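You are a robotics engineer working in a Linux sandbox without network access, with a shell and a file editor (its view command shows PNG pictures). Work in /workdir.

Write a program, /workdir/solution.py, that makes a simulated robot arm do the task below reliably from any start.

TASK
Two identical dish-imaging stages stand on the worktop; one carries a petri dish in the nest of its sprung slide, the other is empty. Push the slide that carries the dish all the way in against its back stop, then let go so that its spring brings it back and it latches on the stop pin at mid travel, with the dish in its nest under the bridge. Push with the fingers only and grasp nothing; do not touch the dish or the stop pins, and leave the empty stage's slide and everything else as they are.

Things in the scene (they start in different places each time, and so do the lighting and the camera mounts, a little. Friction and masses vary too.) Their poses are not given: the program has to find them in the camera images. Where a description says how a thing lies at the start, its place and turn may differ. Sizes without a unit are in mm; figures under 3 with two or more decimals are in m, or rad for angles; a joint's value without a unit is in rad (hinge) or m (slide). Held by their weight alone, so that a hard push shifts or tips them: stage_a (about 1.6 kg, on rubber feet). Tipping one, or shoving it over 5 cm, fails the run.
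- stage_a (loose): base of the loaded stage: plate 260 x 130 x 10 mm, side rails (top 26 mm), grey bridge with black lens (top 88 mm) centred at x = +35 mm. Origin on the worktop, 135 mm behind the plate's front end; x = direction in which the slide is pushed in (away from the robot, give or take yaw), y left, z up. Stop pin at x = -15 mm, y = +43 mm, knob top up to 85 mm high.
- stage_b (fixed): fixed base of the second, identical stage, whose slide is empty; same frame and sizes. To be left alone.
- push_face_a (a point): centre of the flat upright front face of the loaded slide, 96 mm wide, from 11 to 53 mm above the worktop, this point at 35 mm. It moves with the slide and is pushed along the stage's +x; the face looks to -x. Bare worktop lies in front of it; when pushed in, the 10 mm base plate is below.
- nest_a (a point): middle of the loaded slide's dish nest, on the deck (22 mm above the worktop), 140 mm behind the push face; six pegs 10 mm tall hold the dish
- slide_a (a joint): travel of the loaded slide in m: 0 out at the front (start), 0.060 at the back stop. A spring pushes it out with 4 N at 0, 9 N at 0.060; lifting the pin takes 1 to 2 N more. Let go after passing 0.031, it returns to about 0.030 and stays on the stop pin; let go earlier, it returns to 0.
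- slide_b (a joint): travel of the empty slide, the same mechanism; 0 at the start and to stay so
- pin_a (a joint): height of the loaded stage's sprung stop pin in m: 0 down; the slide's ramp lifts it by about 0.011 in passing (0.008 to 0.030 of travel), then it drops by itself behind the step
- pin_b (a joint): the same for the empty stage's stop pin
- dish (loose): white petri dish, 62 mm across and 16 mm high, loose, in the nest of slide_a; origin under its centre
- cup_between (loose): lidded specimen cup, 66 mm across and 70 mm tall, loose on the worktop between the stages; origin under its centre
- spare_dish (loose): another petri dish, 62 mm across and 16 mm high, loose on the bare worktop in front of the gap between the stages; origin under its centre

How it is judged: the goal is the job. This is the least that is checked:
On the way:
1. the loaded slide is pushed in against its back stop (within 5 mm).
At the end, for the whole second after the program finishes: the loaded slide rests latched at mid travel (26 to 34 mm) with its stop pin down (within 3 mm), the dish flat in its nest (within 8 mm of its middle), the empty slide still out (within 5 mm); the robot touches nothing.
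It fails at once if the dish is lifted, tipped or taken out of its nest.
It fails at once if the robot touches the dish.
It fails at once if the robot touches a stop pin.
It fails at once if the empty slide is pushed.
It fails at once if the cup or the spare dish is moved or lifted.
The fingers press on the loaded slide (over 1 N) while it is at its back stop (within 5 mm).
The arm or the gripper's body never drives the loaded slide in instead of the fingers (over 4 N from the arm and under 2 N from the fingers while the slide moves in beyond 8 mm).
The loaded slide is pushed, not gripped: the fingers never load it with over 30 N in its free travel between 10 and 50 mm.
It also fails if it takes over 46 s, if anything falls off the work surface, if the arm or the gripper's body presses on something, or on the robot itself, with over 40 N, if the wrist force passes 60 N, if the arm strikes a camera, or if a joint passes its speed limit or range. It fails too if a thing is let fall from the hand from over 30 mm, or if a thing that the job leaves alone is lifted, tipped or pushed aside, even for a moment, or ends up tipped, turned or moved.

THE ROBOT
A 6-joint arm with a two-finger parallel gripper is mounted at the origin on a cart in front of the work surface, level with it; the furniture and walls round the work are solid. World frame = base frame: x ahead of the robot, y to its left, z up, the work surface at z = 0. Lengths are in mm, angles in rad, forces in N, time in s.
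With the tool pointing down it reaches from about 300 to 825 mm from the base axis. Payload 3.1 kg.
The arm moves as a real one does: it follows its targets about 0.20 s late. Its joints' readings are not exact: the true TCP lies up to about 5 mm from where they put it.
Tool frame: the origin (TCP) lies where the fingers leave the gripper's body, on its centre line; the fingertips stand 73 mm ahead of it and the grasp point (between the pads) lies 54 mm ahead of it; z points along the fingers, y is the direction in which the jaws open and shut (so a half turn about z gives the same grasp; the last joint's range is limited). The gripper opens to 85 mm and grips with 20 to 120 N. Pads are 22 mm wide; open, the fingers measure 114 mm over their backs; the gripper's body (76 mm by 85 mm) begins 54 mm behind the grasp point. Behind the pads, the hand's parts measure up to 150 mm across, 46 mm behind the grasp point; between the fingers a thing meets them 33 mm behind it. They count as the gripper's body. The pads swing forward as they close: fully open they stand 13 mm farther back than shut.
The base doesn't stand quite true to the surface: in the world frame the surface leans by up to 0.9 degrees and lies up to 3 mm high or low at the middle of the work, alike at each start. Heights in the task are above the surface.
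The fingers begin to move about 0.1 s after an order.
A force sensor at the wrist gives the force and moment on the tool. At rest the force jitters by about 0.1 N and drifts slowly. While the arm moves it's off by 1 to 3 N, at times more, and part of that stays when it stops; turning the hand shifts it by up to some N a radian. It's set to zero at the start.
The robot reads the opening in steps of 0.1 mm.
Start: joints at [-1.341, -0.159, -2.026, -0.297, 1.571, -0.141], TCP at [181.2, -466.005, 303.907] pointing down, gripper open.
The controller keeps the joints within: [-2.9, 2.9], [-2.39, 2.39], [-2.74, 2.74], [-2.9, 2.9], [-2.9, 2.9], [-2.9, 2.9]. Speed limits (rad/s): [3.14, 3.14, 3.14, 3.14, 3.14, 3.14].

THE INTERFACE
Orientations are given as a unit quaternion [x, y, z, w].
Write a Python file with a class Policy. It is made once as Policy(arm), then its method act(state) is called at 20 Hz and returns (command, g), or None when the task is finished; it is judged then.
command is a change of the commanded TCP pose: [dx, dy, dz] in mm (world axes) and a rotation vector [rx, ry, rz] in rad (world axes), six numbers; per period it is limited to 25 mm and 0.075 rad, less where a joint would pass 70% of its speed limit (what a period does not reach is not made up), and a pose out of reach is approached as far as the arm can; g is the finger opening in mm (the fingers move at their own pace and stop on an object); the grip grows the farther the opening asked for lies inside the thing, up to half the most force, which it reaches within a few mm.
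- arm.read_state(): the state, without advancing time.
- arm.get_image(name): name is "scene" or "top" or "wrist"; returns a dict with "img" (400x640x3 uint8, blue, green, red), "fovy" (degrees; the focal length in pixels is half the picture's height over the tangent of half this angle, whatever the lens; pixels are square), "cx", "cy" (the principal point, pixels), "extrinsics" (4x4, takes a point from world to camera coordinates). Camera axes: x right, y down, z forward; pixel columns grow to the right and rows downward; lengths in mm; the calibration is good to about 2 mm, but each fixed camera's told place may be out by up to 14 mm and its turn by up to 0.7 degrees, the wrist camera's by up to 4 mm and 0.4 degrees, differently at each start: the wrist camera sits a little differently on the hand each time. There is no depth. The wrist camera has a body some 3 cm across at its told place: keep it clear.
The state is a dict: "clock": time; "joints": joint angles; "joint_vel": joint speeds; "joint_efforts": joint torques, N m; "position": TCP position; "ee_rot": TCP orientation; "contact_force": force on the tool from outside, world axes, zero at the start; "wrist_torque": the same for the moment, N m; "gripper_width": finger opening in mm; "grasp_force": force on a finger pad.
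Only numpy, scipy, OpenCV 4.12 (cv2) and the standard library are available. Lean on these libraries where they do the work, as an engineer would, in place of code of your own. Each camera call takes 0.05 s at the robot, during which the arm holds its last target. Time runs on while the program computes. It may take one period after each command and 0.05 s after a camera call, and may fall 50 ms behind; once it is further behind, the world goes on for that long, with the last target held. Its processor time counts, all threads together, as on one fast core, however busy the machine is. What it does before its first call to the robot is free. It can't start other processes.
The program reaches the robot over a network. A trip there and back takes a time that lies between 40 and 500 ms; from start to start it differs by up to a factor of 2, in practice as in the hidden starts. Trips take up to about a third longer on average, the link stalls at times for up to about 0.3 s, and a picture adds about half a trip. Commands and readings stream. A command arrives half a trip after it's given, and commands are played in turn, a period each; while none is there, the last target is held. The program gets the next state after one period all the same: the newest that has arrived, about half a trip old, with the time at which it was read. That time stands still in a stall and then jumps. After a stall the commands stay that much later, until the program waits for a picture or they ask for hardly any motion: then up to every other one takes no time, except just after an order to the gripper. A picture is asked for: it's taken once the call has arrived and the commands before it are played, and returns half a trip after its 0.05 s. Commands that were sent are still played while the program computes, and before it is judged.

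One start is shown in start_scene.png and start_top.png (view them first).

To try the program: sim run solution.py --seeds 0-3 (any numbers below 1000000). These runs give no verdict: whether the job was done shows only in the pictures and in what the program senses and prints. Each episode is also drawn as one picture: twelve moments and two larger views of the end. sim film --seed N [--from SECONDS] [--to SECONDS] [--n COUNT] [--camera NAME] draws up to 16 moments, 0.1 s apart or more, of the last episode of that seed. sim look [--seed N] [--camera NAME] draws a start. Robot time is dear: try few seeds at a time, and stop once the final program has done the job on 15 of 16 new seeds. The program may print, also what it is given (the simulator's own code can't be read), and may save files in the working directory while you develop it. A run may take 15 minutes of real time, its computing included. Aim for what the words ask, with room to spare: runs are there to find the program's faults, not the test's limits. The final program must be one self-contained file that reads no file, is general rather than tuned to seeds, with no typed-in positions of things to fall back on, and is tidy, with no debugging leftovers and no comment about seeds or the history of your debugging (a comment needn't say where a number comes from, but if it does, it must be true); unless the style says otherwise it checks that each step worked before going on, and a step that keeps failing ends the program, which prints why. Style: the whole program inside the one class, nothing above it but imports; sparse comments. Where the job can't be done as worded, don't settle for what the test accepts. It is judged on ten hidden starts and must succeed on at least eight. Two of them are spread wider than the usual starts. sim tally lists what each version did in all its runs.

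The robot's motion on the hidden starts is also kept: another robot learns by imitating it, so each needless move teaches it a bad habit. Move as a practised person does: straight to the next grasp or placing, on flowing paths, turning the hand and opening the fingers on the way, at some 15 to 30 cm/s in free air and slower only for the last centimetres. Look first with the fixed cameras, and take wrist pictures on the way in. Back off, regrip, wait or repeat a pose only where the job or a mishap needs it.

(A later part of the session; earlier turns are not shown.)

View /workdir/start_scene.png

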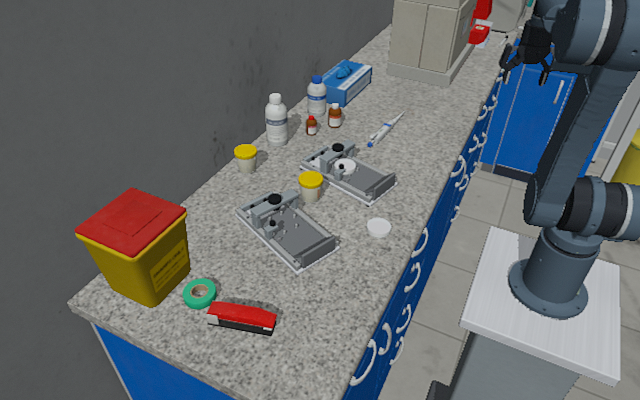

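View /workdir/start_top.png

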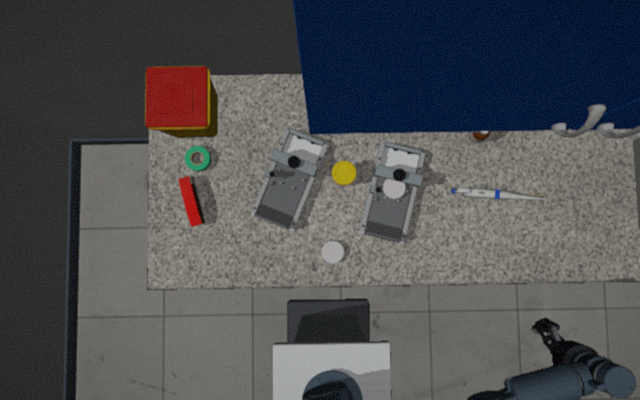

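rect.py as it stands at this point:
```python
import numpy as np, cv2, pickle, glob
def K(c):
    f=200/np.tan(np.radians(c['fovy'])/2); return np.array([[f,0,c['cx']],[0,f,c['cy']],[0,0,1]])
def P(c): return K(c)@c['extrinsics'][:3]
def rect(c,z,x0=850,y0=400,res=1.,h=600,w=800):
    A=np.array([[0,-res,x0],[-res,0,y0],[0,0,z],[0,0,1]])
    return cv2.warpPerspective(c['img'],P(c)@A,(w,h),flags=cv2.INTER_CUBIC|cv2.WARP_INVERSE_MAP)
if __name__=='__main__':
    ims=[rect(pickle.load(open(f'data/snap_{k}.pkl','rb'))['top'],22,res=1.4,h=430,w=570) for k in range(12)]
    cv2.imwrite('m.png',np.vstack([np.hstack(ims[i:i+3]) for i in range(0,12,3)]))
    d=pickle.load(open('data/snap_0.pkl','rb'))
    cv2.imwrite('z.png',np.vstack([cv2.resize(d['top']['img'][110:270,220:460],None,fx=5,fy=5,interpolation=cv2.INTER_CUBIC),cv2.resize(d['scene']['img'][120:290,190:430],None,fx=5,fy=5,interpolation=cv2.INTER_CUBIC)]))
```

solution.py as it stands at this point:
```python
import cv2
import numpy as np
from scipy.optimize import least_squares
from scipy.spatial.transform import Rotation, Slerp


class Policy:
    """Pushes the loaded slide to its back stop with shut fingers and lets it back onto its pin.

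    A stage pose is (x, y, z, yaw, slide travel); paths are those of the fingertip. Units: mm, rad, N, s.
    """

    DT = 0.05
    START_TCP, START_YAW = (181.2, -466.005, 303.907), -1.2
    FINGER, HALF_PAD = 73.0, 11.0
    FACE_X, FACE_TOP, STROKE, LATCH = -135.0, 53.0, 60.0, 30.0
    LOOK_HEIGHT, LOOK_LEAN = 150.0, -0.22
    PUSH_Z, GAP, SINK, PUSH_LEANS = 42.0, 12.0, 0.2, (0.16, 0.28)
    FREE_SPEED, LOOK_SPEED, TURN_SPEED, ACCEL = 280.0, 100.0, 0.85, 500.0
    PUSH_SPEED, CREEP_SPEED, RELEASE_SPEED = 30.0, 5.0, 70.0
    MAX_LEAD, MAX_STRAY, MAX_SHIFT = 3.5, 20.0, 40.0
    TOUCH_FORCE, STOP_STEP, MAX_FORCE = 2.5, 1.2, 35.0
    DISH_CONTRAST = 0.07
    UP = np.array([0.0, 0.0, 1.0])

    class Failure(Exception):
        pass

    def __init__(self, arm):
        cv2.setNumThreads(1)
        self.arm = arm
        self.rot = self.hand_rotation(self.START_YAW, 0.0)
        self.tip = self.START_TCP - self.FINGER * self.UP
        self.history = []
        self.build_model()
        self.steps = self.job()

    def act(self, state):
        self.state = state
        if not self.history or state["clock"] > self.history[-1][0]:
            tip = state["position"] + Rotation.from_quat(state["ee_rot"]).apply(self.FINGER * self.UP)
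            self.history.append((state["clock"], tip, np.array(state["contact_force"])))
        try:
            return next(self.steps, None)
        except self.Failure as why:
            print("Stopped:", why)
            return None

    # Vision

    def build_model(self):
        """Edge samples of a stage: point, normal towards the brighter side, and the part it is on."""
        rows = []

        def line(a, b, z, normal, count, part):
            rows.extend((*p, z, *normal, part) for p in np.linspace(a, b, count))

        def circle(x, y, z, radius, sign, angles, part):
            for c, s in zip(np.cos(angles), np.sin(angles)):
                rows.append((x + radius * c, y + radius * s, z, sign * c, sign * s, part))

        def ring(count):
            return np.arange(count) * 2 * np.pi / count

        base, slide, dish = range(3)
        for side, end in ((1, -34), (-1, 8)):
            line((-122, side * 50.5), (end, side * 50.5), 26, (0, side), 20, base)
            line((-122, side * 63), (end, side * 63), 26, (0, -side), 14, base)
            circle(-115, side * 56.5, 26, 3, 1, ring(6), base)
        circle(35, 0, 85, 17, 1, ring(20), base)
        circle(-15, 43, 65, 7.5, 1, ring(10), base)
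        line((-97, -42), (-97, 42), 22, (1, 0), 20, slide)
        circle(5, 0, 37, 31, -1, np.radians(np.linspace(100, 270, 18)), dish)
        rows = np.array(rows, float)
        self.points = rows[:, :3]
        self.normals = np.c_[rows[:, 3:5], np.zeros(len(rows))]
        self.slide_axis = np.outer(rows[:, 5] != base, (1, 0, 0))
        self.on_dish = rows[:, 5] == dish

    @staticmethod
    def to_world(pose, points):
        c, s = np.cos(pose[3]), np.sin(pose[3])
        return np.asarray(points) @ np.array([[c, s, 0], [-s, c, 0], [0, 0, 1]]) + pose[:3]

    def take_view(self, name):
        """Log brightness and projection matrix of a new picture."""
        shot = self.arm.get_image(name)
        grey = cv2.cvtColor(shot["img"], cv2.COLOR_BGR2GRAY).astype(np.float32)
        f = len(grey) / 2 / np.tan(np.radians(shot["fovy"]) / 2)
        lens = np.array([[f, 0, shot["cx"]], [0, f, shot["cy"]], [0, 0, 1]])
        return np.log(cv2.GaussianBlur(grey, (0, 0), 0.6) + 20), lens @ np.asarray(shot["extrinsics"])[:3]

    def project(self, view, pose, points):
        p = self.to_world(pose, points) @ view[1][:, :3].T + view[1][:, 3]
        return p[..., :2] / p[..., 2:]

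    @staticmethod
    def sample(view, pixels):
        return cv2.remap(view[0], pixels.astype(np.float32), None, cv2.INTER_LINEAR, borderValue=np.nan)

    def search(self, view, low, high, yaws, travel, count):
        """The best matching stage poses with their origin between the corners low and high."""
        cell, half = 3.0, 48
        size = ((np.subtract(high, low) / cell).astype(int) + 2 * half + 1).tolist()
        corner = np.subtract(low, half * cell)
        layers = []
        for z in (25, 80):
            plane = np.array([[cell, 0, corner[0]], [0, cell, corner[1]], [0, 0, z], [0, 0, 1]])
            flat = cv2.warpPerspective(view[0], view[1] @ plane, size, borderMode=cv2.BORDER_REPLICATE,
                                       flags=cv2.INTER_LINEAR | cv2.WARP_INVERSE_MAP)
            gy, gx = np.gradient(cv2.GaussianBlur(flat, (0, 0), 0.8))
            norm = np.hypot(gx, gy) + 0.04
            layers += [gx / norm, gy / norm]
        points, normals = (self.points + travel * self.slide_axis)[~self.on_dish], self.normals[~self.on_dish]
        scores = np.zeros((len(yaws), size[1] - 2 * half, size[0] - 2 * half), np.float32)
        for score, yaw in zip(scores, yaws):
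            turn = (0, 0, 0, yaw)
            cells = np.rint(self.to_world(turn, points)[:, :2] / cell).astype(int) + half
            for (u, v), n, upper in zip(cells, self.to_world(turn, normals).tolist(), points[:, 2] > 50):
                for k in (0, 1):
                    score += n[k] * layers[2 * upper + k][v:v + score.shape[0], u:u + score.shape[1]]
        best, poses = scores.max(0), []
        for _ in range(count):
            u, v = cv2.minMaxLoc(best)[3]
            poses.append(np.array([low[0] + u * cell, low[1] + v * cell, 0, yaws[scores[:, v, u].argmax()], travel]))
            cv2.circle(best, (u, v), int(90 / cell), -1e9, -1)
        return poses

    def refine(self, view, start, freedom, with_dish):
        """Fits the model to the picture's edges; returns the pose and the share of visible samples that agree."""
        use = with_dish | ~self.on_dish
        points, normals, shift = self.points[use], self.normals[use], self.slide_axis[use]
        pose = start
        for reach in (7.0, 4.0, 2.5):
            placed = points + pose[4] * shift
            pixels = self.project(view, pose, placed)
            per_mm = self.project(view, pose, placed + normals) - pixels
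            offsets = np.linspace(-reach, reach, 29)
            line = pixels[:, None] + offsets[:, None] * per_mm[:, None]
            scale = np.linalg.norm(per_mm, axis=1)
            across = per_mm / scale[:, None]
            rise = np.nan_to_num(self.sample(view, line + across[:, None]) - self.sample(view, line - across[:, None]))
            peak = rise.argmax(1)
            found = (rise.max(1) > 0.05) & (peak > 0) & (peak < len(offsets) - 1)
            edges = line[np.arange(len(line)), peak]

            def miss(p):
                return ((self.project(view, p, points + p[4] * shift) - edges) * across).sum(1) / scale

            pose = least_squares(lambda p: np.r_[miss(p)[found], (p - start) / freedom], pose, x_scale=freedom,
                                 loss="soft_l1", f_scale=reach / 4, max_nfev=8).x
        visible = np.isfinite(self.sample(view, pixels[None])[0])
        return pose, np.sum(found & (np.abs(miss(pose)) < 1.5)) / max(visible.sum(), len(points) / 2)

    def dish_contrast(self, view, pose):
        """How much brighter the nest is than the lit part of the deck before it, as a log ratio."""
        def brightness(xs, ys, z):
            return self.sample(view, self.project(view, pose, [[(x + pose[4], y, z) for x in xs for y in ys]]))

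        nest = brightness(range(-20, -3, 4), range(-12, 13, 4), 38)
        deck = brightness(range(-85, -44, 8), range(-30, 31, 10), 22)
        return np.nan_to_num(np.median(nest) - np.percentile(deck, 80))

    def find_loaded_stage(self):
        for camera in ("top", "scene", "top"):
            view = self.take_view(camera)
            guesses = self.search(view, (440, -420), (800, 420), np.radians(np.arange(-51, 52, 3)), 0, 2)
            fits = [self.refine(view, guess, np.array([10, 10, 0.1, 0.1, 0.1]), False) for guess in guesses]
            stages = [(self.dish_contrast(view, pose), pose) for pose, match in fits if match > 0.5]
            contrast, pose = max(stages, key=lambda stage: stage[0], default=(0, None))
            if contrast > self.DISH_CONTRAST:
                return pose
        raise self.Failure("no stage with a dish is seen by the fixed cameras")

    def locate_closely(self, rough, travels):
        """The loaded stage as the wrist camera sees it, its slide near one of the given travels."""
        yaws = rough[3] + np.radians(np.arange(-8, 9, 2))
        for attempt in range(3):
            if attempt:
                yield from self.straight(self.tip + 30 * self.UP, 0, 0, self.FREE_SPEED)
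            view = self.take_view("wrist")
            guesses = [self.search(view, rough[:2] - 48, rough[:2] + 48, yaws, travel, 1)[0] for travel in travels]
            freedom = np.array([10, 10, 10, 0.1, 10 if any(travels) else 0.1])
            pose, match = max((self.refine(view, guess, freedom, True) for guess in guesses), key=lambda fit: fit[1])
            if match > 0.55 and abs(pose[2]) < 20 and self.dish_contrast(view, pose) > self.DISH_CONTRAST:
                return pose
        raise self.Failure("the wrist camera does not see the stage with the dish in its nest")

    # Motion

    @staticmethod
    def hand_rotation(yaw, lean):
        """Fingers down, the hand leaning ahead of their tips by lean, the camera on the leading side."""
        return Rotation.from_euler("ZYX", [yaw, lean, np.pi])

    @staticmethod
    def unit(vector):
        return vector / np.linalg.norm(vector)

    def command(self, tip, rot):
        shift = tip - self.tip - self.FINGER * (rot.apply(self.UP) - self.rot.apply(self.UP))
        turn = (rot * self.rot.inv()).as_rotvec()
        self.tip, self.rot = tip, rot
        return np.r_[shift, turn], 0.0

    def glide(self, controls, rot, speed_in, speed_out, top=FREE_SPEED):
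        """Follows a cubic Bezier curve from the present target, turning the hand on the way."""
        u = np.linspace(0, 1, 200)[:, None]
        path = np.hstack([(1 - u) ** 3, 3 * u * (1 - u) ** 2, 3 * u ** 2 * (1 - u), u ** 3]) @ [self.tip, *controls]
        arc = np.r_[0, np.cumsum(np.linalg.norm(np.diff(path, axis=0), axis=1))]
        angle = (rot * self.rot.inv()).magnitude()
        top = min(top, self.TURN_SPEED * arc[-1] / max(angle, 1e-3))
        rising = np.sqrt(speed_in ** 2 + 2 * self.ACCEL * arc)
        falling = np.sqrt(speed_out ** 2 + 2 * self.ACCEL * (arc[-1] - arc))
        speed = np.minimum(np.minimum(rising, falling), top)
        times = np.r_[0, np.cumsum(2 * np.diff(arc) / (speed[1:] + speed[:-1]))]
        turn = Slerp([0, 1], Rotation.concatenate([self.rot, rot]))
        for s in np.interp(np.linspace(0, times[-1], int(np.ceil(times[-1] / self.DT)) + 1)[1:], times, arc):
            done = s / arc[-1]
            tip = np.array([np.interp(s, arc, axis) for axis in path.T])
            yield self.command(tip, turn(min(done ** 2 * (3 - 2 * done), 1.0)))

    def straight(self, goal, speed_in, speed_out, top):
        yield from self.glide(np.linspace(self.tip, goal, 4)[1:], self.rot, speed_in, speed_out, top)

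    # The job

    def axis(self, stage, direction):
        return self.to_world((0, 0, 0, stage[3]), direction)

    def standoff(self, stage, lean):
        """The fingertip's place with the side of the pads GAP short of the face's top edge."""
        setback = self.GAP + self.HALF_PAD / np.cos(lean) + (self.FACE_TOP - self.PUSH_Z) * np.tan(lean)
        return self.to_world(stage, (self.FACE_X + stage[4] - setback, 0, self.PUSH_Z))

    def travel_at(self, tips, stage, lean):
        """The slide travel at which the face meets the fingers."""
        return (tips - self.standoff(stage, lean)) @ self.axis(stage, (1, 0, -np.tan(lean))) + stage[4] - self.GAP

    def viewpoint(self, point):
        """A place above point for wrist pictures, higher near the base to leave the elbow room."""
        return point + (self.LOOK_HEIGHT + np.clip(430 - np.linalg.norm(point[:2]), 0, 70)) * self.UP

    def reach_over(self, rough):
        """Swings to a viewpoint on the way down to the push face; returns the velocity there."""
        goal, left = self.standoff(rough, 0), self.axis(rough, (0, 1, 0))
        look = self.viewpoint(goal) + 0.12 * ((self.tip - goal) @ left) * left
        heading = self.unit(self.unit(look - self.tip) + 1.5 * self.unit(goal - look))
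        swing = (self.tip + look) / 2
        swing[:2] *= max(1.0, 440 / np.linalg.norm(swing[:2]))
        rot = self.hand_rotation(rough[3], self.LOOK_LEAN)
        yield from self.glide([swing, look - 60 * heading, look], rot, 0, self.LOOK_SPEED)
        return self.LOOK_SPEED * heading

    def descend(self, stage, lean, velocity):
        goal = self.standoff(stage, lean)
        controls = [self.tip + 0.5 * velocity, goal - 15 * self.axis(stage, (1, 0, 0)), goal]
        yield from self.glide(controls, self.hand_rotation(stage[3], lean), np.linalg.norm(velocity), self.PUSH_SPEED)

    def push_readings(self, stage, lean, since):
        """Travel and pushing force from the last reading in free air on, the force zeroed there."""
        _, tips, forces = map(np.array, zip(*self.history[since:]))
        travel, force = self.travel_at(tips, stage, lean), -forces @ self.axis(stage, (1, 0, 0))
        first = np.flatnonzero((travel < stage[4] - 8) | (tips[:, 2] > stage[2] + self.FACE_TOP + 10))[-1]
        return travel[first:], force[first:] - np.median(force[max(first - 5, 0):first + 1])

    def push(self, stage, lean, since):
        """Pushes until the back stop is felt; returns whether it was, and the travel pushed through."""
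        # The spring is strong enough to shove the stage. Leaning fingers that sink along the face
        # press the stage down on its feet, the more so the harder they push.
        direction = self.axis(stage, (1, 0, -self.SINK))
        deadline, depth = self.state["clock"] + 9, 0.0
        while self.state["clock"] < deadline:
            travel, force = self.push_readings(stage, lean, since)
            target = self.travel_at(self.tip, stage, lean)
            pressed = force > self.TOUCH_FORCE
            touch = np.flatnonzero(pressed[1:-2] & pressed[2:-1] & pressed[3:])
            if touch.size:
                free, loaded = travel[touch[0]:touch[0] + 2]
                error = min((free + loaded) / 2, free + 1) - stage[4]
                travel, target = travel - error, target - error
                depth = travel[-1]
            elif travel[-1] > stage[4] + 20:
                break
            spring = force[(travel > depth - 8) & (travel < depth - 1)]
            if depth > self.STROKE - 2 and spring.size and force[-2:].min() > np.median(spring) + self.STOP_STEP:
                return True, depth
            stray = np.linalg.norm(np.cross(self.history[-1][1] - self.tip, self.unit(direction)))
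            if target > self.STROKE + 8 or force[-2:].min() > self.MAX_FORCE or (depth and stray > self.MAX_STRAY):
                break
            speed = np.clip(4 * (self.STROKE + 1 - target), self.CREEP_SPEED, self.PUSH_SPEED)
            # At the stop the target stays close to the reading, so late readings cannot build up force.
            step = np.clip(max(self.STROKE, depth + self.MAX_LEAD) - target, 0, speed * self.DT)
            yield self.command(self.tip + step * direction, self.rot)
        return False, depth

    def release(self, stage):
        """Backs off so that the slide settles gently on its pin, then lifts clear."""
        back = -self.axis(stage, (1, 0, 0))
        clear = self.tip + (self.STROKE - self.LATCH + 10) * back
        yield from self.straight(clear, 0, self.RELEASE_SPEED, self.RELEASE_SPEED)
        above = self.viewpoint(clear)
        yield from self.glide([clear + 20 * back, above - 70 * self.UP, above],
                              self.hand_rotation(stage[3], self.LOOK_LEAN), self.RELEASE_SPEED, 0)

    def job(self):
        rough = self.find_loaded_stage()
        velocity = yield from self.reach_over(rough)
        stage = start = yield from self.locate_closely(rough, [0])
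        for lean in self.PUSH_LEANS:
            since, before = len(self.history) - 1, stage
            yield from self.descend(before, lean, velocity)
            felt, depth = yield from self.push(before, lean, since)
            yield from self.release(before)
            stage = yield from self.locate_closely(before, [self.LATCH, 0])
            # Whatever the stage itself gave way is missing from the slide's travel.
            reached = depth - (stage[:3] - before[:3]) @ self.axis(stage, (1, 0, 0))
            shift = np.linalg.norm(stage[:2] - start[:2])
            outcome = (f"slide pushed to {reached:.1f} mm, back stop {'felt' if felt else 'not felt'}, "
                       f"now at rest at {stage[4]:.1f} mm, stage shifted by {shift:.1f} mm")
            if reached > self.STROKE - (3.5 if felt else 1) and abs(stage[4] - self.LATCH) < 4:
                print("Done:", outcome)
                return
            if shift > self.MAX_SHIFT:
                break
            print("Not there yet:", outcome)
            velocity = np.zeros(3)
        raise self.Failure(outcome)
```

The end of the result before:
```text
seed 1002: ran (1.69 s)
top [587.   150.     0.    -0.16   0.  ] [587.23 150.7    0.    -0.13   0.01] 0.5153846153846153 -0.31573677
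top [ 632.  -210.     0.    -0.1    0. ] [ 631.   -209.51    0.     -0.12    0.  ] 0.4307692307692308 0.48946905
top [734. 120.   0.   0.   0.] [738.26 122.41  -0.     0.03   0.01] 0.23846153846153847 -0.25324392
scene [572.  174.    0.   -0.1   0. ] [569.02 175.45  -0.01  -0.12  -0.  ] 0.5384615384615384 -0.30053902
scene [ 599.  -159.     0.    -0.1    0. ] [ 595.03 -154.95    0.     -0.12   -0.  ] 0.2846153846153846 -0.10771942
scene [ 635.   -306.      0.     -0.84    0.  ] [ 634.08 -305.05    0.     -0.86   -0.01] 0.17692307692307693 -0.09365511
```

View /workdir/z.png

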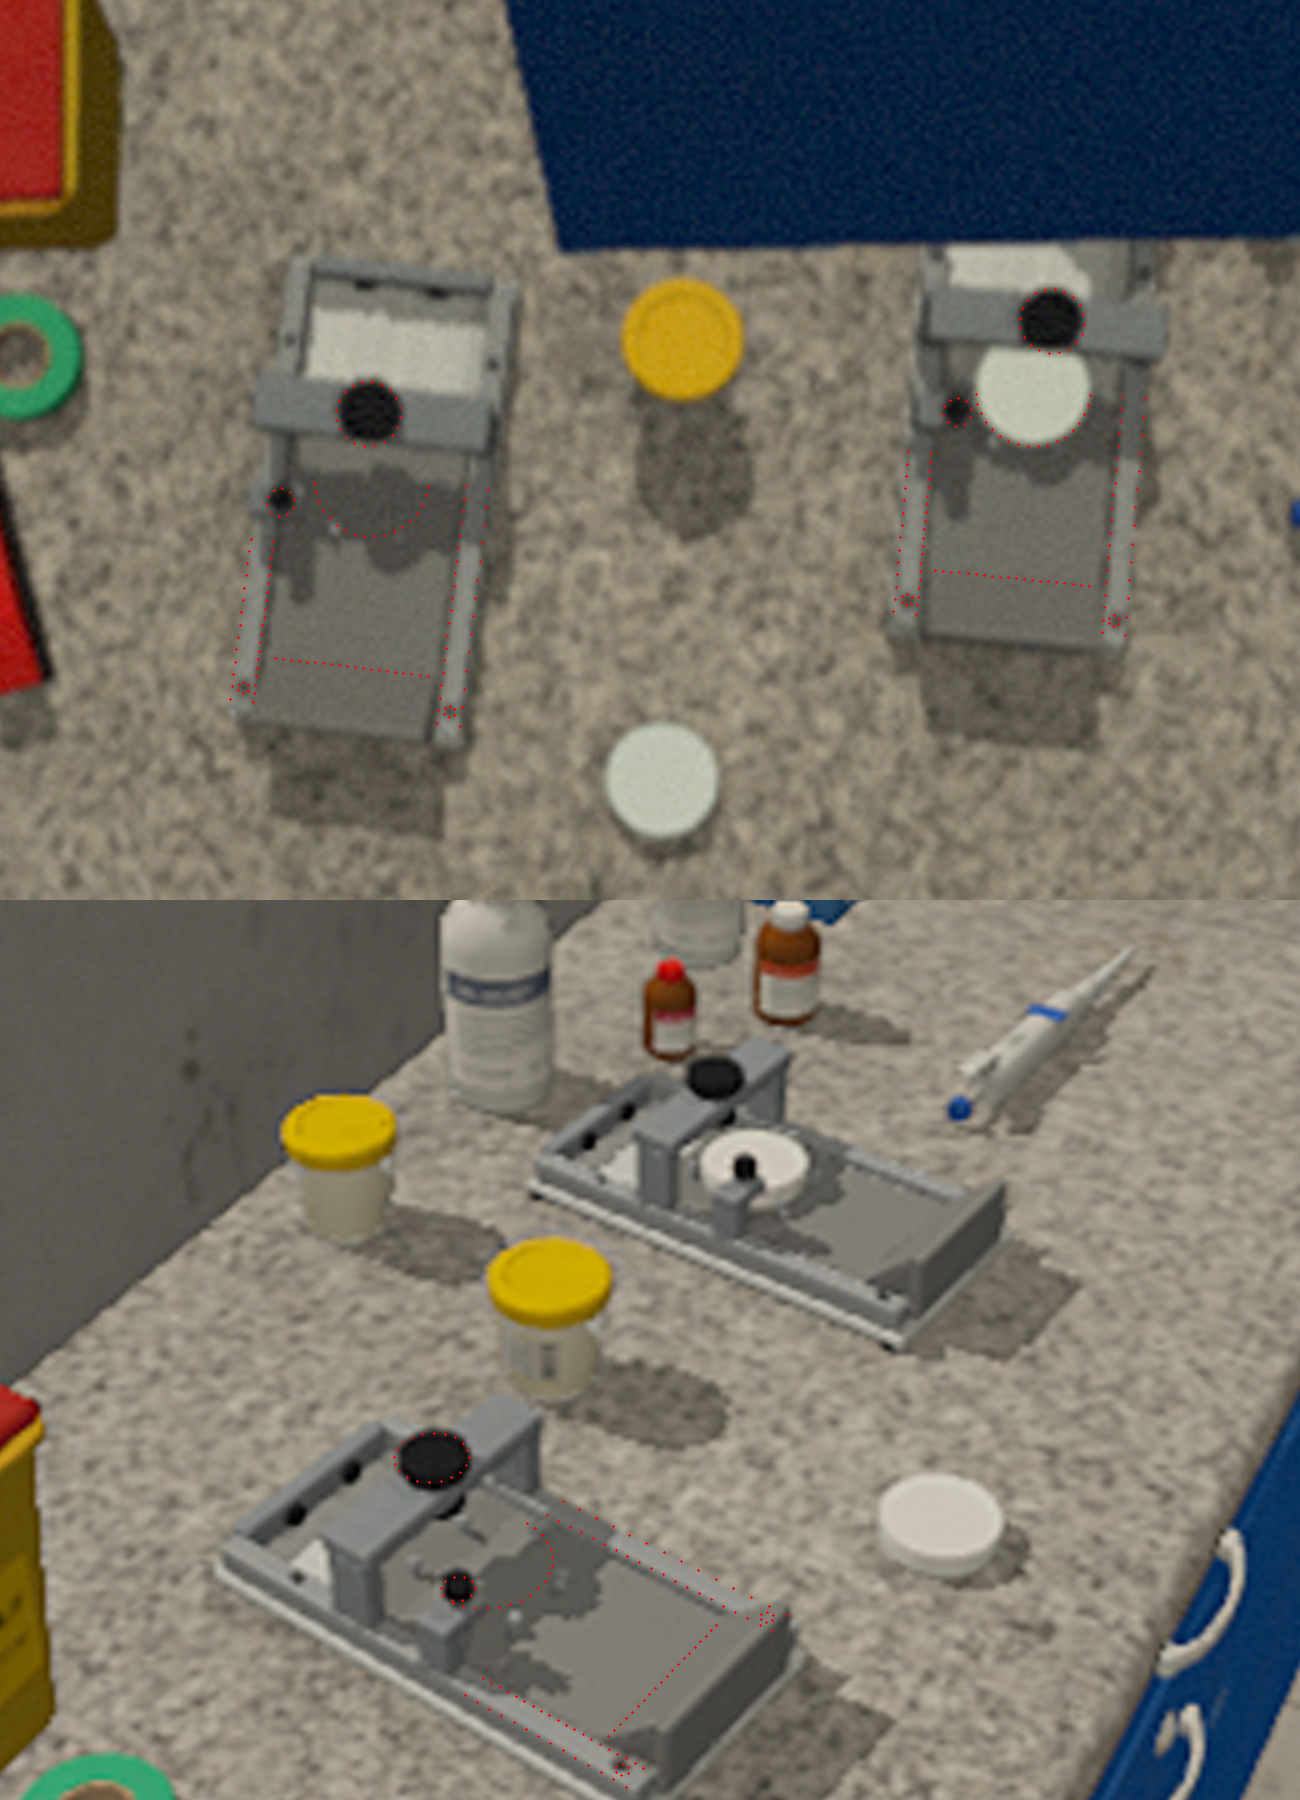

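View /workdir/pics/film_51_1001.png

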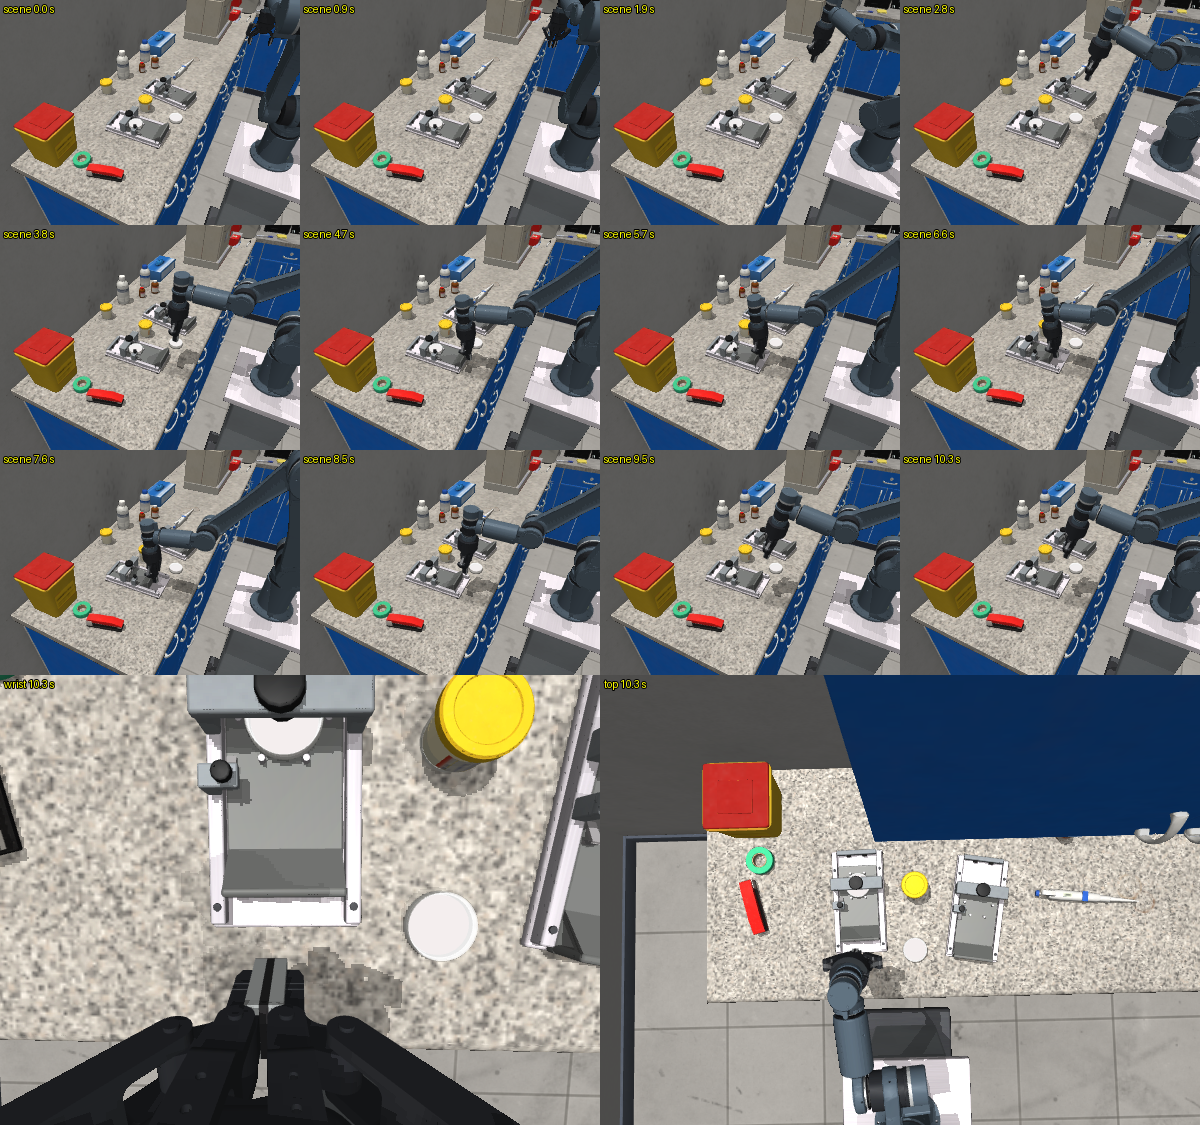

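```bash
cd /workdir; mkdir -p looks; for s in $(seq 2000 2059); do f=$(sim look --seed $s --camera top | sed 's/picture: //'); mv $f looks/top_$s.png; done; ls looks | wc -l
python3 - <<'E'
s=open('solution.py').read()
s=s.replace('''            circle(-115, side * 56.5, 26, 3, 1, ring(6), base)
''','''            circle(-115, side * 56.5, 26, 3, 1, ring(6), base)
            circle(-26, side * 18, 31, 2.5, -1, ring(4), slide)
''')
s=s.replace('''(1, 0), 20, slide)
''','''(1, 0), 14, slide)
        line((self.FACE_X, -42), (self.FACE_X, 42), 51, (-1, 0), 10, slide)
''')
s=s.replace("points[:, 2] > 50)","points[:, 2] > 55)")
s=s.replace('''    def refine(self, view, start, freedom, with_dish):
        """Fits the model to the picture's edges; returns the pose and the share of visible samples that agree."""
        use = with_dish | ~self.on_dish
        points, normals, shift = self.points[use], self.normals[use], self.slide_axis[use]
''','''    def refine(self, view, start, freedom):
        """Fits the model to the picture; returns the pose and the share of stage edges and dish edges found."""
        points, normals, shift = self.points, self.normals, self.slide_axis
''')
s=s.replace('''        return pose, np.sum(found & (np.abs(miss(pose)) < 1.5)) / max(visible.sum(), len(points) / 2)
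''','''        agree = found & (np.abs(miss(pose)) < 2)
        return pose, agree.sum() / max(visible.sum(), len(points) / 2), agree[self.on_dish].mean()
''')
s=s.replace('''            fits = [self.refine(view, guess, np.array([10, 10, 0.1, 0.1, 0.1]), False) for guess in guesses]
            stages = [(self.dish_contrast(view, pose), pose) for pose, match in fits if match > 0.5]
            contrast, pose = max(stages, key=lambda stage: stage[0], default=(0, None))
            if contrast > self.DISH_CONTRAST:
                return pose
''','''            fits = [self.refine(view, guess, np.array([10, 10, 0.1, 0.1, 0.1])) for guess in guesses]
            loaded = [fit for fit in fits if fit[1] > 0.35 and self.dish_contrast(view, fit[0]) > self.DISH_CONTRAST]
            if loaded:
                return max(loaded, key=lambda fit: fit[1] + fit[2])[0]
''')
s=s.replace("pose, match = max((self.refine(view, guess, freedom, True) for guess","pose, match, _ = max((self.refine(view, guess, freedom) for guess").replace("match > 0.55","match > 0.45")
open('solution.py','w').write(s)
E
cat > t2.py <<'E'
import pickle,numpy as np,cv2,glob
from solution import Policy
class A:
    def get_image(s,n): return s.d[n]
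a=A(); p=Policy(a); base=pickle.load(open('data/snap_0.pkl','rb'))['top']
items=[(f[-8:-4],dict(base,img=cv2.imread(f))) for f in sorted(glob.glob('looks/top*'))]+[(f's{k}',pickle.load(open(f'data/snap_{k}.pkl','rb'))['top']) for k in range(13)]
th=[]
for n,c in items:
    a.d={'top':c}; v=p.take_view('top'); o=''
    for q in p.search(v,(440,-420),(800,420),np.radians(np.arange(-51,52,3)),0,3):
        r,f,d=p.refine(v,q,np.array([10,10,.1,.1,.1])); o+=f' | {r[0]:4.0f} {r[1]:4.0f} {np.degrees(r[3]):3.0f} m={f:.2f} e={d:.2f} c={p.dish_contrast(v,r):5.2f}'
    im=c['img'].copy(); a.d['scene']=c
    try:
        r=p.find_loaded_stage(); cv2.polylines(im,[p.project(v,r,[(-135,-65,22),(-135,65,22),(125,65,22),(125,-65,22)]).round().astype(np.int32)],True,(0,0,255))
    except p.Failure: o+=' FAIL'
    cv2.putText(im,n,(222,275),0,.45,(255,255,0)); th.append(im[110:280,220:450]); print(n,o)
th+=[th[0]*0]*(-len(th)%8); cv2.imwrite('m.png',np.vstack([np.hstack(th[i:i+8]) for i in range(0,len(th),8)]))
E
python3 t2.py
```

View /workdir/m.png

```text
60
2000  |  619 -170  -2 m=0.73 e=1.00 c= 0.47 |  590  130  -9 m=0.69 e=0.00 c=-0.01 |  704  365 -47 m=0.26 e=0.22 c=-0.07
2001  |  602  -60  18 m=0.75 e=1.00 c= 0.42 |  573  189  10 m=0.62 e=0.00 c= 0.01 |  703  371 -47 m=0.22 e=0.17 c=-0.07
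2002  |  611 -147  -9 m=0.78 e=1.00 c= 0.61 |  656  212 -21 m=0.60 e=0.00 c=-0.01 |  708  357 -48 m=0.26 e=0.33 c=-0.05
2003  |  496 -169   9 m=0.70 e=1.00 c= 0.39 |  534  223 -17 m=0.64 e=0.00 c= 0.00 |  693  356 -46 m=0.26 e=0.28 c=-0.06
2004  |  704  181  -9 m=0.63 e=0.06 c=-0.01 |  568 -114   8 m=0.72 e=0.94 c= 0.42 |  730   64  -8 m=0.35 e=0.17 c=-0.01
2005  |  674  132  11 m=0.84 e=0.83 c= 0.36 |  668 -114   5 m=0.71 e=0.06 c=-0.01 |  708   24  12 m=0.38 e=0.17 c=-0.07
2006  |  627 -130   2 m=0.65 e=0.00 c=-0.01 |  636  130  -6 m=0.73 e=0.39 c= 0.16 |  679 -239   3 m=0.36 e=0.33 c=-0.08
2007  |  586 -219  -6 m=0.78 e=0.89 c= 0.34 |  563   97 -23 m=0.79 e=0.06 c=-0.01 |  745 -205   2 m=0.24 e=0.11 c=-0.47
2008  |  654  145   1 m=0.56 e=0.17 c=-0.03 |  557  -54  -7 m=0.71 e=0.94 c= 0.40 |  659   33   1 m=0.38 e=0.22 c=-0.04
2009  |  670  145 -17 m=0.79 e=0.89 c= 0.40 |  548 -171 -10 m=0.66 e=0.11 c=-0.02 |  676   25 -17 m=0.37 e=0.11 c=-0.08
2010  |  565  202  -8 m=0.82 e=0.50 c= 0.25 |  671 -143  14 m=0.71 e=0.06 c=-0.03 |  721  341 -45 m=0.31 e=0.39 c=-0.09
2011  |  605 -155   0 m=0.76 e=0.89 c= 0.20 |  721  172  17 m=0.71 e=0.06 c=-0.02 |  722  346 -47 m=0.30 e=0.11 c=-0.05
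2012  |  511  241  -5 m=0.73 e=1.00 c= 0.56 |  635 -128  10 m=0.51 e=0.00 c=-0.32 |  533  353  -5 m=0.30 e=0.11 c=-0.50
2013  |  541  -62  30 m=0.83 e=0.72 c= 0.25 |  641  178  14 m=0.71 e=0.06 c=-0.02 |  662   33  33 m=0.34 e=0.17 c=-0.19
2014  |  653  171  -4 m=0.68 e=0.89 c= 0.34 |  589 -174   7 m=0.62 e=0.06 c=-0.01 |  736 -135  10 m=0.24 e=0.00 c=-1.21
2015  |  628   93   7 m=0.69 e=0.00 c=-0.01 |  538 -116  18 m=0.82 e=0.89 c= 0.54 |  672  -43  19 m=0.26 e=0.28 c=-0.35
2016  |  655  173  -0 m=0.72 e=0.17 c=-0.02 |  530 -196 -17 m=0.86 e=0.94 c= 0.41 |  680   58  -2 m=0.34 e=0.28 c=-0.03
2017  |  610 -156   1 m=0.67 e=0.06 c=-0.02 |  699   68  -8 m=0.66 e=0.83 c= 0.32 |  694  -52 -13 m=0.29 e=0.00 c=-0.06
2018  |  571  118  18 m=0.76 e=1.00 c= 0.57 |  527 -196   5 m=0.53 e=0.11 c= 0.01 |  569  -92 -22 m=0.27 e=0.22 c=-0.37
2019  |  554 -211  13 m=0.76 e=0.94 c= 0.57 |  678  153  -4 m=0.53 e=0.06 c=-0.01 |  671   43  -3 m=0.34 e=0.28 c=-0.05
2020  |  632  159  -2 m=0.68 e=0.06 c=-0.07 |  588 -211   7 m=0.78 e=0.89 c= 0.51 |  618 -317  10 m=0.33 e=0.06 c=-0.22
2021  |  665  191 -12 m=0.71 e=0.06 c=-0.03 |  567 -198  -5 m=0.79 e=0.94 c= 0.28 |  685   74 -10 m=0.34 e=0.28 c=-0.03
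2022  |  567 -134 -20 m=0.74 e=0.06 c=-0.39 |  605   71 -30 m=0.68 e=1.00 c= 0.60 |  649 -193 -34 m=0.19 e=0.06 c= 0.30
2023  |  576  112  -8 m=0.69 e=0.94 c= 0.45 |  564 -129   8 m=0.63 e=0.00 c=-0.01 |  597   -2  -6 m=0.36 e=0.22 c=-0.19
2024  |  556 -115  14 m=0.71 e=1.00 c= 0.58 |  684  182 -14 m=0.54 e=0.06 c=-0.03 |  694   66 -13 m=0.33 e=0.22 c=-0.05
2025  |  614 -167  17 m=0.71 e=0.00 c=-0.02 |  612  132   8 m=0.66 e=0.83 c= 0.21 |  636   20   5 m=0.31 e=0.11 c= 0.13
2026  |  535  171 -15 m=0.74 e=1.00 c= 0.50 |  600 -172 -19 m=0.62 e=0.11 c=-0.00 |  604  -54 -24 m=0.24 e=0.22 c=-0.14
2027  |  589  121   0 m=0.72 e=0.06 c=-0.03 |  640 -171  -6 m=0.73 e=0.72 c= 0.17 |  688  357 -47 m=0.26 e=0.06 c=-0.06
2028  |  578  215  11 m=0.67 e=0.89 c= 0.25 |  641  -92   0 m=0.54 e=0.00 c=-0.02 |  711  337 -49 m=0.29 e=0.28 c=-0.07
2029  |  517 -156  10 m=0.79 e=0.67 c= 0.24 |  606  178  -4 m=0.66 e=0.17 c=-0.02 |  757  153  -1 m=0.33 e=0.22 c=-0.22
2030  |  596  135 -29 m=0.66 e=0.11 c=-0.02 |  560 -185 -13 m=0.78 e=0.94 c= 0.57 |  538   36 -31 m=0.36 e=0.06 c=-0.05
2031  |  573 -188  -5 m=0.68 e=0.06 c=-0.01 |  665  135  -2 m=0.73 e=0.94 c= 0.45 |  725 -184  -5 m=0.34 e=0.06 c=-0.45
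2032  |  555  -89  17 m=0.62 e=0.00 c= 0.00 |  576  157  23 m=0.70 e=0.94 c= 0.48 |  592   39  20 m=0.37 e=0.06 c=-0.07
2033  |  580 -204  -6 m=0.79 e=0.06 c= 0.01 |  654  108 -14 m=0.83 e=0.94 c= 0.46 |  592  -96 -10 m=0.30 e=0.00 c=-0.04
2034  |  642  220  -8 m=0.78 e=0.06 c=-0.08 |  573  -38  -4 m=0.87 e=0.89 c= 0.36 |  793  173  -8 m=0.28 e=0.22 c=-0.29
2035  |  541  120  -0 m=0.61 e=0.00 c=-0.02 |  549 -108  -6 m=0.82 e=1.00 c= 0.61 |  573    8  -1 m=0.30 e=0.33 c=-0.08
2036  |  615  120   6 m=0.67 e=0.06 c=-0.09 |  662 -130  -8 m=0.68 e=1.00 c= 0.48 |  621   16  12 m=0.24 e=0.33 c=-0.10
2037  |  571 -109  19 m=0.81 e=0.06 c=-0.02 |  681  159 -12 m=0.81 e=0.89 c= 0.37 |  713  -56  21 m=0.42 e=0.22 c=-0.38
2038  |  539 -144 -18 m=0.64 e=0.17 c=-0.02 |  661  191 -28 m=0.77 e=0.94 c= 0.61 |  656   67 -28 m=0.38 e=0.17 c=-0.07
2039  |  546  -61  10 m=0.62 e=0.00 c=-0.02 |  610  143   7 m=0.78 e=0.94 c= 0.33 |  623   35   9 m=0.38 e=0.22 c=-0.07
2040  |  598  199 -15 m=0.86 e=0.94 c= 0.52 |  584  -48  24 m=0.71 e=0.11 c=-0.01 |  743  158 -16 m=0.45 e=0.28 c=-0.27
2041  |  575  207   9 m=0.76 e=0.44 c= 0.20 |  627 -131   2 m=0.69 e=0.00 c=-0.02 |  731  217  12 m=0.27 e=0.00 c=-0.32
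2042  |  541  191 -16 m=0.79 e=0.06 c=-0.00 |  637 -100 -10 m=0.76 e=0.83 c= 0.40 |  503   86 -15 m=0.36 e=0.17 c=-0.06
2043  |  600 -235   6 m=0.69 e=0.06 c=-0.01 |  723   98  -5 m=0.71 e=1.00 c= 0.49 |  614 -349   6 m=0.28 e=0.00 c=-0.02
2044  |  544  241  -1 m=0.75 e=0.28 c= 0.31 |  656 -104  -5 m=0.72 e=0.00 c=-0.01 |  696  236  -4 m=0.41 e=0.44 c=-0.33
2045  |  620 -146   3 m=0.68 e=0.44 c= 0.21 |  547  132  11 m=0.68 e=0.00 c=-0.01 |  683  372 -46 m=0.26 e=0.39 c=-0.07
2046  |  539  157 -14 m=0.69 e=0.00 c=-0.04 |  607 -163  23 m=0.57 e=0.94 c= 0.58 |  673   84 -17 m=0.30 e=0.28 c=-0.28
2047  |  536 -136   5 m=0.75 e=0.06 c=-0.00 |  612  124 -16 m=0.83 e=0.89 c= 0.33 |  687 -104   4 m=0.33 e=0.39 c=-0.26
2048  |  619 -154  12 m=0.69 e=0.83 c= 0.35 |  684  120  14 m=0.55 e=0.11 c=-0.03 |  697    7  13 m=0.38 e=0.17 c=-0.11
2049  |  608 -187 -10 m=0.71 e=0.06 c=-0.02 |  619  148 -29 m=0.76 e=1.00 c= 0.42 |  439   70  17 m=0.27 e=0.00 c=-0.02
2050  |  575 -120 -12 m=0.68 e=0.06 c=-0.02 |  669  154 -20 m=0.77 e=1.00 c= 0.34 |  670   37 -18 m=0.35 e=0.00 c=-0.02
2051  |  574 -150 -12 m=0.74 e=0.11 c=-0.01 |  543  174  -6 m=0.74 e=0.78 c= 0.48 |  709  342 -47 m=0.25 e=0.11 c=-0.08
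2052  |  573 -175  -8 m=0.78 e=1.00 c= 0.39 |  585  208 -13 m=0.66 e=0.00 c=-0.02 |  728 -179  -8 m=0.31 e=0.06 c=-0.37
2053  |  605  -34  31 m=0.76 e=0.94 c= 0.40 |  628  174   8 m=0.58 e=0.00 c=-0.04 |  727   57  29 m=0.34 e=0.06 c=-0.48
2054  |  552  185 -20 m=0.72 e=0.11 c=-0.01 |  515  -90  16 m=0.72 e=0.89 c= 0.39 |  508   78 -22 m=0.34 e=0.17 c=-0.08
2055  |  697  197  10 m=0.71 e=1.00 c= 0.50 |  602  -57  -0 m=0.63 e=0.00 c=-0.07 |  590   54  -1 m=0.32 e=0.06 c=-0.25
2056  |  502 -202   4 m=0.79 e=0.00 c=-0.00 |  503  243  -2 m=0.86 e=0.89 c= 0.44 |  497  132  -1 m=0.39 e=0.17 c=-0.09
2057  |  641 -113  -6 m=0.56 e=0.00 c=-0.01 |  717  208 -10 m=0.65 e=0.94 c= 0.40 |  724  356 -48 m=0.26 e=0.28 c=-0.08
2058  |  673  122 -12 m=0.73 e=0.17 c=-0.03 |  613 -180  -8 m=0.77 e=0.56 c= 0.21 |  711  347 -46 m=0.26 e=0.17 c=-0.10
2059  |  663  150  -5 m=0.76 e=0.17 c=-0.02 |  593  -68  21 m=0.84 e=0.72 c= 0.26 |  690   35  -3 m=0.36 e=0.28 c=-0.01
s0  |  638  202 -12 m=0.89 e=0.89 c= 0.56 |  575 -242   3 m=0.65 e=0.00 c=-0.01 |  784  156  -7 m=0.26 e=0.17 c=-0.39
s1  |  618 -135  27 m=0.78 e=1.00 c= 0.55 |  588  161  -3 m=0.63 e=0.06 c=-0.00 |  578  -29  27 m=0.36 e=0.11 c=-0.06
s2  |  588 -164  12 m=0.81 e=0.89 c= 0.38 |  631  186  -9 m=0.71 e=0.06 c=-0.03 |  735 -113  14 m=0.36 e=0.11 c=-1.47
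s3  |  620 -245 -26 m=0.72 e=0.11 c=-0.02 |  625  112 -29 m=0.84 e=0.83 c= 0.46 |  751   14 -32 m=0.28 e=0.28 c=-1.56
s4  |  596  182  -7 m=0.69 e=0.56 c= 0.28 |  604  -72   1 m=0.59 e=0.00 c=-0.02 |  689  335 -47 m=0.26 e=0.39 c=-0.10
s5  |  638  173 -12 m=0.76 e=0.78 c= 0.22 |  576 -220  -3 m=0.74 e=0.11 c=-0.01 |  792  144 -10 m=0.34 e=0.11 c=-0.20
s6  |  645 -170  -8 m=0.71 e=0.50 c= 0.22 |  587  125 -20 m=0.69 e=0.11 c=-0.02 |  724   54 -21 m=0.32 e=0.28 c=-0.19
s7  |  557  -56   3 m=0.81 e=0.72 c= 0.35 |  589  197   7 m=0.68 e=0.06 c=-0.02 |  656   96  10 m=0.36 e=0.17 c=-0.06
s8  |  590 -137   6 m=0.79 e=0.11 c=-0.02 |  589  130  -4 m=0.72 e=0.17 c= 0.13 |  744  101  -5 m=0.29 e=0.17 c=-0.18
s9  |  535 -148   9 m=0.71 e=0.06 c=-0.02 |  564  114 -14 m=0.82 e=0.94 c= 0.45 |  683 -117   2 m=0.30 e=0.17 c=-0.35
s10  |  617  -47  12 m=0.72 e=0.72 c= 0.19 |  584  196  17 m=0.69 e=0.11 c=-0.01 |  711  340 -48 m=0.24 e=0.39 c=-0.09
s11  |  555 -200 -19 m=0.72 e=0.11 c=-0.02 |  554  113 -18 m=0.81 e=0.94 c= 0.64 |  702   60 -23 m=0.29 e=0.28 c=-0.21
s12  |  587  151  -7 m=0.49 e=0.00 c=-0.32 |  632 -209  -6 m=0.59 e=0.94 c= 0.49 |  739  109  -9 m=0.35 e=0.33 c=-0.27
```

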